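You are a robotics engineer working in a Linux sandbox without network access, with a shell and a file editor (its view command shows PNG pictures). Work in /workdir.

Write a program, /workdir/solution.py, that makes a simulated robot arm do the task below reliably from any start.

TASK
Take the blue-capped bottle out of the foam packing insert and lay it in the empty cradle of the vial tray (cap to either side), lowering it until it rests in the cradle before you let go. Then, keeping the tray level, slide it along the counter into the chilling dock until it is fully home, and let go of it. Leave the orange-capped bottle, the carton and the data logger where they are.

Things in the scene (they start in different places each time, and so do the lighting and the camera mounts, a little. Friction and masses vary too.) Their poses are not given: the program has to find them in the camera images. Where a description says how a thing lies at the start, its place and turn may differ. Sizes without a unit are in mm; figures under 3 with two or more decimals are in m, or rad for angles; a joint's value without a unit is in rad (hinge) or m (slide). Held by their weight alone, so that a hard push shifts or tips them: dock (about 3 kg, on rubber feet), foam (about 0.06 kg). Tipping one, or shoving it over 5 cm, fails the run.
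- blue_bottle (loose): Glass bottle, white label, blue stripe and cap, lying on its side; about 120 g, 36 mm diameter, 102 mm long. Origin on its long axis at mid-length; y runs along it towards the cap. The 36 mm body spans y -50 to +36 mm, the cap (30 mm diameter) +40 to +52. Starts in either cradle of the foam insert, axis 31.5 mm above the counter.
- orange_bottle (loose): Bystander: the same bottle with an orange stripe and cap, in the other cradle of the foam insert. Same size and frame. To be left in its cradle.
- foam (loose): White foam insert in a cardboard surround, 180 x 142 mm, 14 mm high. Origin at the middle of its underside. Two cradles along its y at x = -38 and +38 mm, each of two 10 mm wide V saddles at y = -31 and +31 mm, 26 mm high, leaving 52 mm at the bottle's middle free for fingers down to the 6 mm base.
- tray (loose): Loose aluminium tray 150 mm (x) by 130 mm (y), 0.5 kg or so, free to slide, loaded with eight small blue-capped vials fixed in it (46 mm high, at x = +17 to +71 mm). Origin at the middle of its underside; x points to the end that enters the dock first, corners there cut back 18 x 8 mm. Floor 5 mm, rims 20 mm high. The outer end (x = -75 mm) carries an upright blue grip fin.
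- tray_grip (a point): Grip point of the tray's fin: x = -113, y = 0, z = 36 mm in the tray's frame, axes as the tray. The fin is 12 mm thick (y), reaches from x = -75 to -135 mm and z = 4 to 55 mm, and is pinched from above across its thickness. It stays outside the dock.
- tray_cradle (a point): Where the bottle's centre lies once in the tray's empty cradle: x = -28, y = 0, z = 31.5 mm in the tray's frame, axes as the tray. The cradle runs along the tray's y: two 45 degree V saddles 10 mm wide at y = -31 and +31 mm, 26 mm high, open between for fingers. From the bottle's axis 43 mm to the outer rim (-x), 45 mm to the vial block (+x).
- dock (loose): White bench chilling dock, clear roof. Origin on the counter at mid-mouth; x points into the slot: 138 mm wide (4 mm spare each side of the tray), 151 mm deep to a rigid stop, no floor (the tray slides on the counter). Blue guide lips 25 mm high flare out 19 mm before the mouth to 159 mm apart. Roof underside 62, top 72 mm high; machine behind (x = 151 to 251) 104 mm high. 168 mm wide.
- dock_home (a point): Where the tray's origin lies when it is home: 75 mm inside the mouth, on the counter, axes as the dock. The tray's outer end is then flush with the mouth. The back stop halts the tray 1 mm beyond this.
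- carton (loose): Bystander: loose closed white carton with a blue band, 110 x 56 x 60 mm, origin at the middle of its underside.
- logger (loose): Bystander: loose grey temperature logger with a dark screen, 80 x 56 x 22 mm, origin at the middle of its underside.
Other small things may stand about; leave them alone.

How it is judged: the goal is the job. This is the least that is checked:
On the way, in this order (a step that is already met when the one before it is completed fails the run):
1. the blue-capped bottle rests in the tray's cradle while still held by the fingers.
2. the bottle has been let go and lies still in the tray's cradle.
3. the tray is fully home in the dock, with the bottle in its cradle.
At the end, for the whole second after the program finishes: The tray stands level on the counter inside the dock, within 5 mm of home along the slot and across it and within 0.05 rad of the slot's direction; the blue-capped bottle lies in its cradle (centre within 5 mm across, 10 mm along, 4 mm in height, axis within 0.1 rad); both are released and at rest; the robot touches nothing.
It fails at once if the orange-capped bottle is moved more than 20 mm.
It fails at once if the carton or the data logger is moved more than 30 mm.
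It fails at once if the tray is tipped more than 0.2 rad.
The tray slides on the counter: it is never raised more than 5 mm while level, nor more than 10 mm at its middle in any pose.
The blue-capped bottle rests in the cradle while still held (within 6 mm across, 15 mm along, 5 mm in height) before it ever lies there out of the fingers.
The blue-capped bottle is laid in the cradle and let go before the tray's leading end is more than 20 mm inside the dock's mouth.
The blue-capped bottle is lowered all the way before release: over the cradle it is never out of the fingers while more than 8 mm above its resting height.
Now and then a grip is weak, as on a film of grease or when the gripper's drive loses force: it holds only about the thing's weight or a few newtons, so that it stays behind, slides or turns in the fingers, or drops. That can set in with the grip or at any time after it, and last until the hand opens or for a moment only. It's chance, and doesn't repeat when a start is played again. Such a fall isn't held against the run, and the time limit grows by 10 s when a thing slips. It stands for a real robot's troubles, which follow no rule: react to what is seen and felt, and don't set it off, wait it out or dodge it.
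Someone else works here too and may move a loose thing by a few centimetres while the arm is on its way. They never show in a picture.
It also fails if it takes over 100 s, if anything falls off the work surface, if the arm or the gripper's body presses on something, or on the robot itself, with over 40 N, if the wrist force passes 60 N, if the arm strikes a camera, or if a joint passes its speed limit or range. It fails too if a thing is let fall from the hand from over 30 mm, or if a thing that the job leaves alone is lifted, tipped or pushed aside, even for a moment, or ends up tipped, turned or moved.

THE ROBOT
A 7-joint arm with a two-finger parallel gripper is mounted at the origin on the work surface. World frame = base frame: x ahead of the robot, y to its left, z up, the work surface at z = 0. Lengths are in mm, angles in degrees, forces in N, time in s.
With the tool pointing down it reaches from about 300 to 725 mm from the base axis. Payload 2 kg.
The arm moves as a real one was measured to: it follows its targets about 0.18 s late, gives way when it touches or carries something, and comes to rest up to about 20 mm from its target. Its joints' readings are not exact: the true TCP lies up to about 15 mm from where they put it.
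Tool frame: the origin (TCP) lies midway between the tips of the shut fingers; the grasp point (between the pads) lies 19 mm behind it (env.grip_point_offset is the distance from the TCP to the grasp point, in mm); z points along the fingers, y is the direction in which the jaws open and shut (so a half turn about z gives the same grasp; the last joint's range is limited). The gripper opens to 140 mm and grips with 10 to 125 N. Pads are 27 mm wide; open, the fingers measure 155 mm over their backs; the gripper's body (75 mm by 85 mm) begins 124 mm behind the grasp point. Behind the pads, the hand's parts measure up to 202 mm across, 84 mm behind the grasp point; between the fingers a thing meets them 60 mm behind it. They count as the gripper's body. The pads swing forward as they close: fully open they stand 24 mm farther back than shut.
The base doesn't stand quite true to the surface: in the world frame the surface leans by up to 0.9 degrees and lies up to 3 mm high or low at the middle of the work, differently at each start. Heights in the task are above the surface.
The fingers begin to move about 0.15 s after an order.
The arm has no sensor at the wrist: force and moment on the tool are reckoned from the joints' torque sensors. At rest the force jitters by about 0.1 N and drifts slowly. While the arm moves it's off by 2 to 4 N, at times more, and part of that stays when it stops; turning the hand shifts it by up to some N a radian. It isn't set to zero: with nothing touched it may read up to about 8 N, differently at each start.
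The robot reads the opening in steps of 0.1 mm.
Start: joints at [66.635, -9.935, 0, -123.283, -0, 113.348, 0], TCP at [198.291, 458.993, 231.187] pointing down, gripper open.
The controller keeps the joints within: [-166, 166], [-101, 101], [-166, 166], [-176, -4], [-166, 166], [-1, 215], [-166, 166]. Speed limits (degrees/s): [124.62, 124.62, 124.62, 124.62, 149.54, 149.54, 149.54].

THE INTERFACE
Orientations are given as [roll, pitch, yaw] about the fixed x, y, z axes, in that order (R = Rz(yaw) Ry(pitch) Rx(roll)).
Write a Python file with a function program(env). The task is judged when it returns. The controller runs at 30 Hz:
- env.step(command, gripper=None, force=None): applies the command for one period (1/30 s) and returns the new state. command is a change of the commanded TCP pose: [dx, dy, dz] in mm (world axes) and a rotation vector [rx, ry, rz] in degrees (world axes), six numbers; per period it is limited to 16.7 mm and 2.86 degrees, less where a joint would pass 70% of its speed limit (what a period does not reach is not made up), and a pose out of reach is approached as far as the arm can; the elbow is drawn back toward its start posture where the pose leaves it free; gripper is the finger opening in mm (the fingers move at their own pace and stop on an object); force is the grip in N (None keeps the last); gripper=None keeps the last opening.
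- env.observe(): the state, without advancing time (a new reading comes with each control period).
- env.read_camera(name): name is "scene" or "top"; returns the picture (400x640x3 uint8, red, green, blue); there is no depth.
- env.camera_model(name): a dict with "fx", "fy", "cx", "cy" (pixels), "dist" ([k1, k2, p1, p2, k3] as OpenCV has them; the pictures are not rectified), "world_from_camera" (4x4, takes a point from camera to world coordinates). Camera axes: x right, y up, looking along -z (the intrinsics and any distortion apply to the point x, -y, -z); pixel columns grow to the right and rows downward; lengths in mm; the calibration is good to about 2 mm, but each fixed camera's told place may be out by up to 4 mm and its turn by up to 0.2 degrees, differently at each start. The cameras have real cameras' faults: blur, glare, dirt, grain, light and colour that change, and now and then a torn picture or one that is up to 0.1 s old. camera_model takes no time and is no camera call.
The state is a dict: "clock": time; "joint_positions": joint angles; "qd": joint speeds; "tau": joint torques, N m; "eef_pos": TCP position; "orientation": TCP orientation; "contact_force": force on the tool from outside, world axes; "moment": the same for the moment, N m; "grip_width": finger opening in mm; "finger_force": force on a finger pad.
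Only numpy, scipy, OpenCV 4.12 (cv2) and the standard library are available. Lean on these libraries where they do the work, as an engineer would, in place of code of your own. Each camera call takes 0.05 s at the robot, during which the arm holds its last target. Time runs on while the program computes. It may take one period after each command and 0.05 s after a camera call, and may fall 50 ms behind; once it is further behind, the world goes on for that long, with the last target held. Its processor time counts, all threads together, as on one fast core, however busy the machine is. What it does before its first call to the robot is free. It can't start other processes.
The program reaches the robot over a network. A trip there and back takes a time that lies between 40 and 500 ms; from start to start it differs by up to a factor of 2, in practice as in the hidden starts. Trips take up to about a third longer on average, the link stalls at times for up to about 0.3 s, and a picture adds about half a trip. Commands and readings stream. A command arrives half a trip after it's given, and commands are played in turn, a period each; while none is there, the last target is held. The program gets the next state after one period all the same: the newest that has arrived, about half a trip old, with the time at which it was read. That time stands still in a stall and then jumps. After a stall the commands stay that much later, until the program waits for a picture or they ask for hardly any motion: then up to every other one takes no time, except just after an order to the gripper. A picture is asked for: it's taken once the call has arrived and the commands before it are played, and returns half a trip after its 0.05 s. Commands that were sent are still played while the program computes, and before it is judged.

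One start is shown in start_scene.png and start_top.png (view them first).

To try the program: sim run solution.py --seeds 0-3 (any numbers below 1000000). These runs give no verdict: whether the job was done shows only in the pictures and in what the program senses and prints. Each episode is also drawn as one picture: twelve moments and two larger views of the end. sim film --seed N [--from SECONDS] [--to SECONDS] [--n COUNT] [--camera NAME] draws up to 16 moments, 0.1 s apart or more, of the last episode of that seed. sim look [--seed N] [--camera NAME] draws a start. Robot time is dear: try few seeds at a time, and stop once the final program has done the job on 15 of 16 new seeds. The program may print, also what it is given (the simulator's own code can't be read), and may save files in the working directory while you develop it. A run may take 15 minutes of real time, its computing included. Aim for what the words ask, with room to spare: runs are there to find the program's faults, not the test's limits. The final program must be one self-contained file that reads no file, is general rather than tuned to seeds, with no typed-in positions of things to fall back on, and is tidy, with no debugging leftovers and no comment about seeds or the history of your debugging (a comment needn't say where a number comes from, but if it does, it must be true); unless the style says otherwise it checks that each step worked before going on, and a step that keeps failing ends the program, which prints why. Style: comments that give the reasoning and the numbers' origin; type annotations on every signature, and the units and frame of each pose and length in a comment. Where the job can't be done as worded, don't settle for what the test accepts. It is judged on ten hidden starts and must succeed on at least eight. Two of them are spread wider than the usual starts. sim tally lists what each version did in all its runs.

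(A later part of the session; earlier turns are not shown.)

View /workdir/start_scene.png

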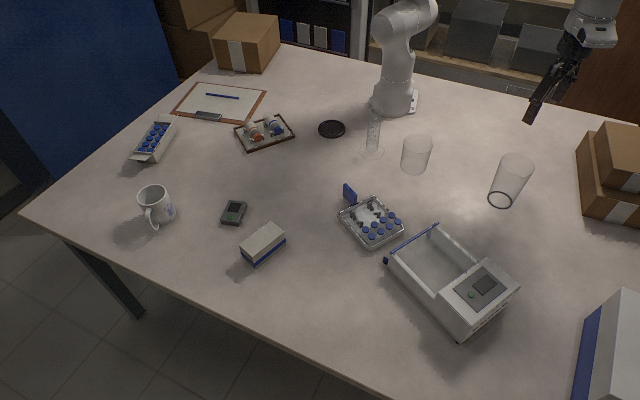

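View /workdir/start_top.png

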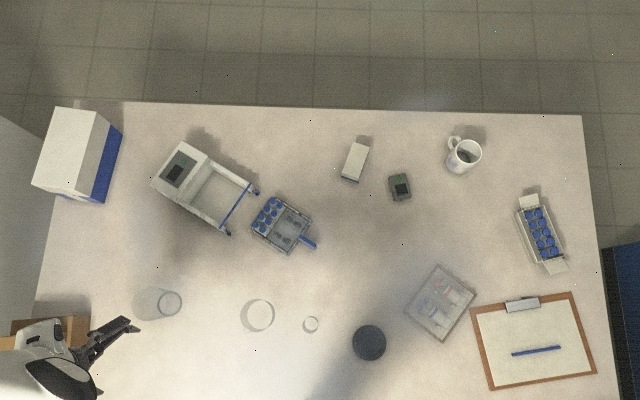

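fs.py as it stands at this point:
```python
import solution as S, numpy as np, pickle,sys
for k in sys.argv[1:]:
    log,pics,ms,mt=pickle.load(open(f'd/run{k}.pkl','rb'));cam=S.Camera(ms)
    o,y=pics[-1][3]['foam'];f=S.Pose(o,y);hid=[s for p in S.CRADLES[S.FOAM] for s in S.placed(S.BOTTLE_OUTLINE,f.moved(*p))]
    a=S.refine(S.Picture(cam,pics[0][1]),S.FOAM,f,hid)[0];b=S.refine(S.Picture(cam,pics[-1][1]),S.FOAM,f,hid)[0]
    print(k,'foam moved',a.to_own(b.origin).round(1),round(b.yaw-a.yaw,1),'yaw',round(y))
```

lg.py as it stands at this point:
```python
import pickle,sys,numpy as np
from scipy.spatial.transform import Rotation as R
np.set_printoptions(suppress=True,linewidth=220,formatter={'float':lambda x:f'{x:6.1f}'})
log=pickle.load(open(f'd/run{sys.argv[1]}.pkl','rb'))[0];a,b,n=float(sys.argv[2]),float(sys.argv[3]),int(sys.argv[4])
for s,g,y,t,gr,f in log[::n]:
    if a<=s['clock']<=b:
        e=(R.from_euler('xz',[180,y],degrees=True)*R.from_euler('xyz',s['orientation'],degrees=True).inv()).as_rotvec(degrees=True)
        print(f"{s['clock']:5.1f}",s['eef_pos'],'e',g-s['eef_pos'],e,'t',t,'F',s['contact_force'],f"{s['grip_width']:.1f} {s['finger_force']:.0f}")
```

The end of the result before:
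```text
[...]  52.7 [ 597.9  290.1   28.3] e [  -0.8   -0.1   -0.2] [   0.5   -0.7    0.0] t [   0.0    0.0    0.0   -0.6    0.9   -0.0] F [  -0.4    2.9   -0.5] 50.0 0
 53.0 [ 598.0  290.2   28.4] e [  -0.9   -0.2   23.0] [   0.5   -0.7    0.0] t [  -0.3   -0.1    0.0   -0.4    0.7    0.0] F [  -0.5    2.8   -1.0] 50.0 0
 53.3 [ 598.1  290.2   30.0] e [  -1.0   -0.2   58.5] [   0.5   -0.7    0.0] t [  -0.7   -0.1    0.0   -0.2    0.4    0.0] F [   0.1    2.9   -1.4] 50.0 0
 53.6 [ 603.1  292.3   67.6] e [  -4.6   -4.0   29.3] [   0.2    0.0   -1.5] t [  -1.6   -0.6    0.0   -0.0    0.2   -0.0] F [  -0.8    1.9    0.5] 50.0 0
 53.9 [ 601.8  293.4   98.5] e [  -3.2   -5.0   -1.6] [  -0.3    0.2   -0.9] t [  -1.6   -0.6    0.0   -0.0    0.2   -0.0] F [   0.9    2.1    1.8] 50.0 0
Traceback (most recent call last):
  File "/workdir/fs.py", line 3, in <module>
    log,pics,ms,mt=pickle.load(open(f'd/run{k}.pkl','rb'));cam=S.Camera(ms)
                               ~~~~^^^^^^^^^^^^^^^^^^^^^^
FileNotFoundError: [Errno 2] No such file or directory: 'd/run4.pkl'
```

```bash
cd /workdir; python3 fs.py 5 6 7; python3 lg.py 6 21 41 8; echo; python3 lg.py 6 50 56.5 8;echo; python3 lg.py 7 22 28 9
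```

```text
5 foam moved [-0.6 -0.   0. ] -0.3 yaw 34
6 foam moved [0. 0. 0.] 0.0 yaw 156
7 foam moved [-0.9 -0.1  0. ] -0.2 yaw 157
 21.1 [ 480.4 -326.5   87.3] e [   2.2  -18.0    0.5] [   0.2   -0.3    0.8] t [  -2.0   -3.6   -1.6   -0.2    0.1    0.0] F [   2.0   -3.4   -0.8] 56.0 0
 21.3 [ 471.3 -348.7   82.4] e [  11.3    4.2    5.3] [   0.0   -0.4    0.9] t [  -2.0   -3.6   -1.6   -0.2    0.1    0.0] F [   2.0   -2.3    1.3] 56.0 0
 21.6 [ 474.2 -345.6   82.7] e [   8.4    1.1    5.0] [  -0.0   -0.3    0.5] t [  -2.0   -3.6   -1.6   -0.2    0.1    0.0] F [   1.6   -1.9    0.6] 56.0 0
 22.4 [ 475.4 -343.9   82.5] e [   7.6    0.2    5.3] [  -0.3   -0.1    0.4] t [  -1.7   -3.6   -1.4   -0.2    0.1    0.1] F [   1.8   -1.7   -0.1] 56.0 0
 22.7 [ 475.5 -343.7   82.5] e [   7.6    0.3    5.3] [  -0.3   -0.1    0.4] t [   0.3   -4.7    0.4   -0.3    0.1    0.2] F [   1.3   -1.7   -0.3] 56.0 0
 22.9 [ 482.4 -339.5   86.0] e [   0.7   -3.9    1.7] [  -0.3    0.1   -0.3] t [   1.9   -5.1    1.9   -0.4    0.1    0.3] F [   0.1   -2.7   -0.8] 56.0 0
 23.2 [ 485.7 -338.2   89.3] e [  -2.6   -5.2   -1.5] [  -0.3    0.2   -0.5] t [   1.6   -6.3    1.9   -0.5    0.1    0.2] F [  -0.1   -2.8   -1.8] 56.0 0
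 23.4 [ 485.9 -339.3   90.4] e [  -2.8   -4.2   -2.6] [  -0.3    0.3   -0.4] t [   0.6   -8.0    1.2   -0.6    0.2   -0.0] F [  -0.2   -2.0   -0.4] 56.0 0
 23.7 [ 484.1 -342.3   90.6] e [  -1.0   -1.2   -5.2] [  -0.3    0.3   -0.1] t [  -0.0   -9.0    0.3   -0.7    0.3   -0.1] F [  -0.8   -3.0   -0.7] 56.0 0
 23.9 [ 481.4 -346.6   90.7] e [   1.7    3.1  -20.9] [  -0.0    0.1    0.3] t [   0.1   -8.6    0.3   -0.8    0.4   -0.1] F [   0.1   -3.7   -0.9] 56.0 0
 24.3 [ 479.5 -348.2   85.9] e [   3.7    4.8  -39.2] [   0.3   -0.5    0.3] t [   1.1   -7.1    0.3   -0.7    0.3    0.0] F [   0.0   -3.9    0.2] 56.0 0
 24.5 [ 484.1 -346.0   69.7] e [  -0.9    2.6  -44.8] [   0.3   -0.5   -0.0] t [   1.8   -5.7    0.3   -0.6    0.1    0.1] F [  -1.0   -2.3   -0.3] 56.0 0
 24.8 [ 485.9 -344.3   45.8] e [  -2.8    0.8  -33.4] [   0.3   -0.5   -0.2] t [   1.2   -5.1    0.3   -0.5   -0.0    0.1] F [   1.3   -1.2   -1.0] 56.0 0
 25.1 [ 484.2 -345.5   23.5] e [  -1.0    2.0  -11.7] [   0.2   -0.4    0.0] t [   0.4   -4.8    0.3   -0.4   -0.2    0.0] F [   1.6   -1.3    0.1] 56.0 0
 25.3 [ 483.3 -346.1   13.7] e [  -0.1    2.6   -1.9] [   0.1   -0.3    0.2] t [   0.3   -3.9   -0.1   -0.3   -0.3    0.1] F [  -0.2   -2.7   -1.1] 56.0 0
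 25.6 [ 485.4 -347.4   14.2] e [  -2.2    4.0   -2.4] [   0.2    0.1    0.4] t [  -0.2   -2.8   -0.8   -0.3   -0.4    0.2] F [  -0.6   -2.3   -0.1] 56.0 0
 25.9 [ 486.1 -347.3   14.4] e [  -2.9    3.9   -2.6] [   0.2    0.2    0.4] t [  -1.0   -1.4   -1.7   -0.2   -0.3    0.3] F [  -0.7   -2.2    0.0] 56.0 0
 26.1 [ 486.0 -346.3   13.7] e [  -2.9    2.9   -1.9] [   0.2    0.2    0.3] t [  -2.1   -0.2   -2.5   -0.1   -0.2    0.4] F [   0.1   -2.5   -0.3] 56.0 0
 26.4 [ 485.4 -345.1   12.6] e [  -2.2    1.7   -0.8] [   0.1    0.2    0.2] t [  -3.0    0.7   -3.0   -0.1   -0.2    0.5] F [   0.6   -2.2   -0.2] 56.0 0
 26.6 [ 484.6 -343.8   11.5] e [  -1.4    0.3    0.3] [  -0.0    0.1    0.1] t [  -3.6    1.0   -3.1   -0.1   -0.1    0.6] F [   0.8   -1.3   -0.0] 56.0 0
 26.9 [ 484.0 -342.9   10.7] e [  -0.8   -0.6    1.1] [  -0.1    0.1   -0.0] t [  -3.7    1.0   -3.1   -0.1   -0.1    0.6] F [   0.3   -0.6    0.2] 56.0 0
 27.2 [ 483.7 -342.5   10.4] e [  -0.5   -0.9    1.4] [  -0.1    0.0   -0.1] t [  -3.7    1.0   -3.1   -0.1   -0.1    0.6] F [   1.0   -1.2   -0.2] 48.1 0
 27.4 [ 483.6 -342.5   10.7] e [  -0.4   -0.9    2.1] [  -0.1    0.1   -0.2] t [  -3.7    1.0   -3.0   -0.1   -0.1    0.6] F [   0.1   -1.8    0.5] 34.0 40
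 27.7 [ 483.6 -342.5   10.7] e [  -0.4   -0.9   20.8] [  -0.1    0.1   -0.2] t [  -3.8    0.8   -3.0   -0.1   -0.1    0.5] F [  -0.1   -1.7    0.3] 34.0 40
 28.0 [ 483.6 -342.5   10.7] e [  -0.4   -0.9   50.3] [  -0.1    0.1   -0.2] t [  -4.0    0.5   -3.0   -0.2   -0.1    0.5] F [   0.0   -2.0    0.0] 34.0 40
 28.2 [ 482.6 -341.7   18.4] e [   0.6   -1.7   65.6] [  -0.2   -0.0   -0.2] t [  -4.0    0.1   -3.0   -0.2   -0.1    0.4] F [   0.8   -3.2   -4.2] 34.0 39
 28.5 [ 482.6 -340.9   52.2] e [   0.6   -2.5   35.5] [  -0.3    0.1   -0.2] t [  -3.8   -0.3   -3.0   -0.3   -0.1    0.4] F [  -0.1   -2.1   -0.5] 34.0 39
 28.7 [ 482.7 -340.7   75.3] e [   0.4   -2.8   12.4] [  -0.2    0.3   -0.2] t [  -3.8   -0.3   -3.0   -0.3   -0.1    0.4] F [   1.0   -1.7   -1.4] 34.0 39
 29.1 [ 481.8 -341.1   84.2] e [   1.3   -2.3    3.5] [  -0.0    0.2   -0.4] t [  -3.8   -0.3   -3.0   -0.3   -0.1    0.4] F [  -0.8   -2.3   -2.4] 34.0 39
 29.7 [ 481.4 -341.1   84.1] e [   8.2   10.2    3.7] [  -0.0    0.1   -4.0] t [  -3.1   -0.7   -1.9   -0.3   -0.0    0.3] F [  -1.1   -2.5   -2.0] 33.5 47
 30.0 [ 481.4 -340.6   84.1] e [  23.8   44.2    4.2] [  -0.0    0.1  -13.0] t [  -2.3   -1.2   -0.7   -0.3    0.0    0.3] F [  -0.1   -3.7   -0.4] 33.5 47
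 30.3 [ 491.1 -319.3   82.3] e [  32.7   74.6    6.5] [  -0.4   -0.4  -21.5] t [  -0.8   -1.8    0.9   -0.4   -0.0    0.3] F [   0.4   -0.6   -2.1] 33.5 47
 30.6 [ 511.3 -286.6   83.7] e [  28.1  105.1    5.8] [  -0.2   -0.3  -29.2] t [  -0.8   -1.8    2.9   -0.5   -0.2    0.3] F [   0.9   -3.2   -1.6] 33.5 47
 30.8 [ 529.0 -248.2   87.2] e [  18.9  135.1    3.0] [   0.0   -0.3  -37.0] t [  -0.8   -1.8    3.9   -0.5   -0.3    0.3] F [   1.9   -1.3   -2.0] 33.5 47
 31.1 [ 549.0 -166.4   90.8] e [  -1.2  120.1    0.1] [   0.1   -0.2  -34.3] t [  -0.8   -1.8    3.9   -0.5   -0.3    0.3] F [  -0.1   -3.1   -2.3] 33.5 47
 31.4 [ 555.6  -95.8   92.6] e [ -14.5  107.9   -1.0] [   0.1   -0.1  -32.0] t [  -0.8   -1.8    3.3   -0.4   -0.4    0.3] F [   3.3   -2.6   -4.3] 33.5 47
 31.6 [ 553.6  -32.5   93.2] e [ -22.1   88.9   -1.1] [   0.1    0.0  -27.9] t [  -0.8   -1.8    2.5   -0.4   -0.4    0.3] F [   4.6   -2.9   -2.4] 33.5 47
 31.9 [ 544.0   28.1   93.2] e [ -20.1   54.2   -0.8] [   0.0   -0.0  -18.6] t [  -1.6   -2.0    1.9   -0.4   -0.4    0.3] F [   3.8   -5.7   -2.9] 33.5 47
 32.2 [ 533.0   68.7   93.0] e [ -10.6   18.4   -0.5] [   0.1   -0.1   -8.0] t [  -2.9   -2.4    1.6   -0.4   -0.4    0.3] F [   3.4   -5.3   -0.4] 33.5 47
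 32.4 [ 524.3   89.4   92.7] e [  -1.9   -2.2   -0.2] [   0.2   -0.1   -1.2] t [  -2.9   -2.4    1.6   -0.4   -0.4    0.3] F [   2.9   -5.1   -0.8] 33.5 47
 32.7 [ 521.6   91.1   92.6] e [   0.8   -4.0   -0.1] [   0.2   -0.1    0.0] t [  -2.9   -2.4    1.6   -0.4   -0.4    0.3] F [   3.8   -5.4   -0.8] 33.5 47
 33.5 [ 521.6   90.2   92.5] e [   2.2   -3.9    0.0] [   0.3   -0.1    0.4] t [  -3.1   -3.0    1.6   -0.3   -0.4    0.4] F [   4.9   -5.4   -2.0] 33.5 47
 33.8 [ 523.2   87.4   92.7] e [   0.5   -1.1   -0.7] [   0.3    0.0    0.3] t [  -3.2   -3.7    1.6   -0.2   -0.5    0.6] F [   5.6   -5.6   -0.8] 33.5 47
 33.9 [ 524.2   82.9   92.7] e [  -0.4    3.4  -10.6] [   0.3    0.1    0.3] t [  -3.2   -3.3    1.6   -0.1   -0.5    0.7] F [   5.7   -4.5   -0.8] 33.5 47
 34.3 [ 520.9   81.5   89.8] e [   2.9    4.8  -25.6] [   0.4   -0.2    0.1] t [  -3.0   -1.9    1.6   -0.0   -0.5    0.7] F [   5.0   -3.6   -0.6] 33.5 47
 34.6 [ 518.8   82.1   84.2] e [   4.9    4.2  -39.8] [   0.4   -0.1   -0.0] t [  -1.6   -0.3    1.6    0.1   -0.5    0.8] F [   5.2   -5.0   -1.0] 33.5 47
 34.9 [ 517.4   86.8   65.9] e [   6.4   -0.5  -37.1] [   0.2    0.1   -0.5] t [   0.3    0.5    1.6    0.2   -0.5    0.7] F [   4.4   -4.3   -0.5] 33.5 47
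 35.1 [ 517.9   89.5   47.0] e [   5.9   -3.2  -23.6] [   0.0    0.0   -0.7] t [   2.4   -0.1    1.6    0.3   -0.5    0.5] F [   2.9   -4.6   -0.7] 33.5 47
 35.4 [ 519.9   88.6   30.0] e [   3.9   -2.3   -6.6] [  -0.1    0.0   -0.5] t [   4.2   -1.2    1.6    0.3   -0.5    0.3] F [   3.0   -4.5   -2.0] 33.5 47
 35.6 [ 523.7   85.0   26.4] e [   0.1    1.3   -3.1] [  -0.1    0.4   -0.1] t [   4.9   -1.5    0.5    0.2   -0.5    0.1] F [   3.7   -3.9   -0.6] 33.5 47
 35.9 [ 526.3   81.7   27.7] e [  -2.5    4.6   -4.4] [  -0.0    0.6    0.3] t [   4.5   -0.5   -0.9    0.2   -0.3    0.2] F [   3.1   -3.7   -1.9] 33.5 47
 36.1 [ 526.5   82.1   27.1] e [  -2.8    4.2   -3.7] [  -0.0    0.6    0.2] t [   3.5    1.1   -2.3    0.2   -0.1    0.3] F [   3.8   -2.9   -1.7] 33.5 47
 36.4 [ 524.7   86.9   24.7] e [  -0.9   -0.6   -1.8] [   0.0    0.3   -0.3] t [   2.8    2.0   -3.3    0.2    0.1    0.3] F [   4.5   -4.3   -0.7] 33.5 47
 36.7 [ 522.6   90.9   22.3] e [   1.2   -4.6   -3.1] [   0.1    0.1   -0.8] t [   2.8    2.0   -3.3    0.2    0.1    0.3] F [   4.6   -5.7   -1.3] 33.5 47
 37.0 [ 522.1   90.3   21.3] e [   1.7   -4.0   -5.9] [   0.1   -0.0   -0.7] t [   2.8    2.0   -3.3    0.2    0.1    0.3] F [   3.6   -5.8   -1.6] 33.5 47
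 37.2 [ 521.5   89.6   20.1] e [   2.3   -3.3   -8.4] [   0.2   -0.2   -0.7] t [   2.8    2.0   -3.3    0.2    0.1    0.3] F [   3.6   -5.8   -1.5] 33.5 47
 37.5 [ 521.4   89.5   19.5] e [   2.3   -3.2  -11.5] [   0.2   -0.2   -0.7] t [   2.8    2.0   -3.3    0.2    0.1    0.3] F [   2.6   -5.5    3.9] 33.5 47
 37.8 [ 521.5   89.4   19.4] e [   2.3   -3.1    0.1] [   0.2   -0.2   -0.7] t [   2.8    2.0   -6.0    0.2    0.1    0.3] F [   2.3   -5.4    5.1] 33.5 47
 38.6 [ 522.0   89.4   19.5] e [  -0.0   -0.0   -0.0] [   0.3   -0.1   -0.0] t [   0.0    0.0    0.0   -0.3    0.1    0.0] F [   2.1   -4.8    4.2] 33.5 47
 38.9 [ 522.2   89.6   19.8] e [  -0.2   -0.2   -0.3] [   0.3   -0.1   -0.0] t [   0.0    0.0    0.0   -0.3    0.1    0.0] F [   3.2   -5.4    0.3] 34.5 30
 39.2 [ 522.0   90.7   19.8] e [   0.0   -1.3    7.9] [   0.3   -0.1   -0.1] t [  -0.0   -0.2    0.0   -0.2    0.1   -0.0] F [   3.8   -5.1   -0.1] 54.0 0
 39.4 [ 522.0   90.7   19.8] e [   0.0   -1.3   40.7] [   0.3   -0.1   -0.1] t [  -0.0   -0.6    0.0   -0.1    0.1   -0.1] F [   3.7   -5.1    0.0] 54.0 0
 39.7 [ 523.1   89.8   30.4] e [  -1.1   -0.5   58.9] [   0.4   -0.2   -0.1] t [  -0.1   -0.9    0.0   -0.0    0.0   -0.1] F [   3.3   -4.8   -0.5] 54.0 0
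 40.0 [ 525.5   89.4   66.8] e [  -5.3   -1.7   25.6] [   0.4   -0.1    2.7] t [  -0.7   -0.9   -0.0    0.1   -0.0   -0.1] F [   3.8   -5.7    0.1] 54.0 0
 40.2 [ 525.2   89.1   91.7] e [ -14.1   -9.6    0.7] [   0.3    0.3   15.3] t [  -1.2   -0.4    0.1    0.2   -0.0   -0.1] F [   4.1   -5.3   -0.1] 54.0 0
 40.5 [ 522.2   87.9   93.1] e [ -25.1  -20.5   -0.8] [   0.2    0.1   30.3] t [  -1.5    0.0   -0.3    0.3    0.0   -0.1] F [   4.1   -5.9   -1.2] 50.0 0
 40.8 [ 512.5   80.5   92.2] e [ -31.6  -25.8   -0.1] [   0.1   -0.3   36.7] t [  -1.6    0.2   -0.4    0.3    0.0   -0.1] F [   3.8   -5.7   -0.8] 50.0 0

 50.2 [ 495.6   56.7   20.9] e [  21.9   25.9    0.0] [  -0.1   -0.0   -0.8] t [   3.9    0.9   -3.0   -0.2    0.3    0.4] F [  -0.2   -3.6    0.5] 10.8 39
 50.4 [ 504.5   67.9   21.0] e [  26.0   31.4    0.1] [   0.0    0.0   -0.9] t [   4.2    0.6   -3.0   -0.2    0.3    0.1] F [   0.1   -2.0    0.5] 10.8 39
 50.7 [ 518.3   84.8   21.3] e [  25.6   31.7   -0.0] [   0.2    0.0   -0.7] t [   4.5    0.4   -3.0   -0.2    0.3   -0.2] F [   0.6   -2.4   -2.5] 10.8 39
 51.0 [ 531.5  101.3   21.7] e [  25.6   32.2   -0.3] [   0.1   -0.0   -0.4] t [   4.6    0.3   -3.0   -0.1    0.3   -0.4] F [  -0.5   -2.7   -1.0] 10.8 39
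 51.2 [ 545.1  118.5   22.0] e [  24.4   30.9   -0.5] [   0.1   -0.0   -0.2] t [   4.7    0.2   -3.0   -0.1    0.3   -0.5] F [   0.8   -2.6    0.3] 10.8 39
 51.5 [ 558.7  135.3   22.4] e [  21.5   27.9   -0.7] [   0.1   -0.0    0.0] t [   4.8    0.2   -3.0   -0.0    0.3   -0.5] F [   0.3   -2.8   -0.5] 10.8 39
 51.8 [ 569.9  149.1   22.7] e [  18.8   25.1   -0.9] [   0.1    0.0    0.1] t [   4.7    0.3   -3.0   -0.0    0.3   -0.5] F [   0.9   -2.0    0.6] 10.8 39
 52.0 [ 581.1  162.8   23.0] e [  13.3   18.6   -1.1] [   0.1    0.0    0.2] t [   4.5    0.4   -3.0    0.0    0.3   -0.4] F [  -1.0   -2.1    0.1] 10.8 39
 52.3 [ 590.0  174.0   23.2] e [   6.4   10.0   -1.3] [   0.1    0.0    0.2] t [   4.2    0.6   -3.0    0.1    0.3   -0.4] F [  -0.1   -3.6   -0.0] 10.8 39
 52.6 [ 594.9  180.2   23.3] e [   1.5    3.8   -1.4] [   0.0    0.0    0.1] t [   3.9    0.9   -3.0    0.1    0.3   -0.3] F [  -0.4   -4.4    0.4] 10.8 39
 52.8 [ 597.0  182.8   23.4] e [   0.8    3.1   -1.4] [   0.0    0.1    0.0] t [   3.8    1.5   -3.0    0.1    0.3   -0.3] F [  -0.7   -4.3    1.6] 10.8 39
 53.1 [ 597.1  183.0   23.4] e [   2.7    5.5   -1.5] [   0.0    0.1    0.0] t [   3.5    1.8   -3.0    0.1    0.4   -0.3] F [  -0.4   -4.6    1.0] 10.8 39
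 53.4 [ 598.5  185.8   23.4] e [   3.2    5.2   -1.5] [   0.0    0.1   -0.0] t [   3.2    2.0   -3.0    0.1    0.4   -0.3] F [   0.9   -3.6    2.3] 10.8 39
 53.6 [ 598.7  187.0   23.5] e [   4.9    6.7   -1.6] [   0.1   -0.1    0.0] t [   3.2    2.0   -3.0    0.1    0.4   -0.3] F [  -0.6   -4.8    3.4] 10.8 39
 53.9 [ 598.6  187.2   23.6] e [   6.9    9.0   -1.7] [   0.2   -0.4    0.1] t [   3.2    2.0   -3.0    0.2    0.3   -0.3] F [  -1.2   -5.9    4.5] 10.8 39
 54.0 [ 598.6  187.4   23.6] e [   8.8   11.4   -1.7] [   0.3   -0.5    0.2] t [   3.2    2.0   -3.0    0.2    0.2   -0.2] F [  -1.7   -6.7    5.0] 10.8 39
 54.4 [ 598.7  187.9   23.7] e [  10.7   13.4   -1.8] [   0.5   -0.7    0.3] t [   3.3    1.9   -3.0    0.3    0.1   -0.2] F [  -3.0   -6.3    6.2] 10.8 39
 54.7 [ 598.8  188.0   23.6] e [  12.5   15.8   -1.7] [   0.5   -0.8    0.3] t [   3.4    1.9   -3.0    0.4   -0.1   -0.1] F [  -3.2   -7.1    5.9] 10.8 39
 54.8 [ 599.1  188.6   23.6] e [  14.1   17.8   -1.7] [   0.6   -0.8    0.3] t [   3.5    1.8   -3.0    0.6   -0.3   -0.0] F [  -3.0   -6.4    5.3] 10.8 39
 55.2 [ 601.6  191.7   23.1] e [  -0.4   -0.5    0.1] [   0.6   -0.7   -0.0] t [   0.0    0.0    0.0   -0.6    0.7   -0.0] F [  -3.1   -7.8    2.8] 10.8 40
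 55.5 [ 603.2  193.6   23.1] e [  -2.0   -2.4    0.1] [   0.5   -0.6   -0.0] t [   0.0    0.0    0.0   -0.6    0.7   -0.0] F [  -4.2   -7.0    1.9] 10.8 40
 55.8 [ 604.6  192.6   22.6] e [  -3.4   -1.5    0.6] [   0.5   -0.3    0.1] t [   0.0    0.0    0.0   -0.6    0.7   -0.0] F [   0.8   -1.1    0.3] 20.7 0
 56.0 [ 604.6  192.6   22.6] e [  -3.4   -1.5    3.9] [   0.5   -0.3    0.1] t [  -0.3   -0.1    0.0   -0.5    0.7    0.0] F [   0.3   -1.6    0.5] 50.0 0
 56.3 [ 604.6  192.6   22.6] e [  -3.4   -1.5   33.5] [   0.5   -0.3    0.1] t [  -1.5   -0.6    0.0   -0.4    0.6    0.0] F [   0.3   -2.1    0.6] 50.0 0

 22.1 [ 588.0 -275.8   89.4] e [   4.0    2.9    4.1] [  -0.3   -0.2    0.5] t [  -0.6   -4.3   -2.6   -0.3    0.2    0.1] F [   0.2    3.1   -1.6] 56.0 0
 22.5 [ 588.0 -275.7   89.4] e [   3.9    2.8    4.1] [  -0.3   -0.2    0.5] t [  -0.1   -4.6   -1.7   -0.4    0.2    0.2] F [   0.4    3.1   -1.7] 56.0 0
 22.8 [ 592.1 -268.7   90.0] e [  -0.1   -4.2   -0.0] [  -0.6    0.0   -0.1] t [   0.9   -4.4   -0.5   -0.5    0.1    0.3] F [   1.2    3.6   -2.0] 56.0 0
 23.1 [ 594.9 -268.1   92.0] e [  -2.9   -4.8  -21.8] [  -0.5    0.3   -0.3] t [   0.5   -6.0   -0.5   -0.7    0.2    0.3] F [   0.5    0.8   -1.3] 56.0 0
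 23.4 [ 594.6 -268.4   90.3] e [  -2.7   -4.6  -46.6] [  -0.4    0.1   -0.4] t [  -0.8   -8.0   -0.5   -0.9    0.3    0.1] F [   0.3    2.1   -1.9] 56.0 0
 23.7 [ 592.8 -273.9   69.0] e [  -0.9    1.0  -46.4] [  -0.1   -0.1   -0.3] t [  -1.6   -8.9   -0.5   -1.0    0.3    0.0] F [   0.5    0.1   -1.4] 56.0 0
 24.0 [ 590.0 -278.7   40.9] e [   1.9    5.8  -23.4] [   0.1   -0.3   -0.0] t [  -1.4   -7.5   -0.5   -1.0    0.2   -0.1] F [   2.1    1.8   -3.5] 56.0 0
 24.3 [ 589.1 -279.6   23.0] e [   2.9    6.7   -5.5] [   0.1   -0.4    0.1] t [  -1.0   -6.5   -0.8   -1.0    0.1   -0.1] F [   2.3    0.6   -2.0] 56.0 0
 24.6 [ 592.6 -274.5   17.8] e [  -0.6    1.6   -0.3] [   0.0   -0.1    0.2] t [  -0.4   -4.9   -1.2   -0.9    0.0   -0.0] F [  -0.1    2.1   -1.2] 56.0 0
 24.9 [ 595.5 -271.2   18.0] e [  -3.5   -1.8   -0.5] [  -0.0    0.2    0.2] t [  -1.3   -5.1   -1.4   -0.9    0.1    0.1] F [  -1.5    2.1   -1.7] 56.0 0
 25.2 [ 597.1 -270.0   18.3] e [  -5.1   -2.9   -0.8] [  -0.0    0.4    0.5] t [  -2.8   -5.9   -1.6   -1.0    0.1    0.2] F [  -0.7    1.9   -3.0] 56.0 0
 25.5 [ 596.9 -270.7   18.3] e [  -5.0   -2.2   -0.8] [  -0.1    0.4    0.6] t [  -4.8   -7.0   -1.9   -1.0    0.3    0.4] F [  -0.7    2.0   -1.9] 56.0 0
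 25.8 [ 595.0 -275.0   18.3] e [  -3.0    2.1   -0.8] [   0.0    0.3    0.8] t [  -6.3   -7.3   -2.2   -1.0    0.4    0.7] F [   0.3    2.1    0.2] 56.0 0
 26.1 [ 591.6 -280.5   17.7] e [   0.4    7.6   -0.2] [   0.4    0.1    0.4] t [  -6.3   -7.3   -2.2   -1.0    0.4    0.7] F [   1.5    1.6   -0.2] 56.0 0
 26.4 [ 589.2 -281.9   16.6] e [   2.8    9.0    0.9] [   0.7   -0.2   -0.1] t [  -6.3   -7.3   -2.2   -1.0    0.4    0.7] F [  -0.1    0.4   -2.1] 46.1 0
 26.7 [ 588.7 -281.8   16.8] e [   3.2    8.9    1.7] [   0.7   -0.3   -0.3] t [  -6.2   -7.0   -2.2   -1.0    0.4    0.6] F [   0.5   -0.4   -2.6] 34.0 39
 26.9 [ 588.7 -281.8   16.8] e [   3.2    8.9   23.9] [   0.7   -0.3   -0.3] t [  -5.2   -5.2   -2.2   -0.8    0.3    0.6] F [   0.5   -0.7   -2.5] 34.0 39
 27.3 [ 589.5 -279.6   17.2] e [   2.4    6.7   56.6] [   0.6   -0.2   -0.4] t [  -4.4   -3.6   -2.2   -0.6    0.3    0.5] F [   1.0   -0.2   -5.0] 34.0 39
 27.6 [ 589.7 -275.8   33.3] e [   2.2    2.9   59.9] [   0.3   -0.3   -0.6] t [  -3.6   -1.9   -2.2   -0.4    0.2    0.2] F [  -0.6    2.4   -6.0] 34.0 39
 27.9 [ 591.4 -273.3   69.3] e [   0.6    0.3   24.1] [   0.2   -0.1   -0.8] t [  -3.4   -1.6   -2.2   -0.4    0.1    0.2] F [  -0.7    2.0   -4.0] 34.0 39
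```

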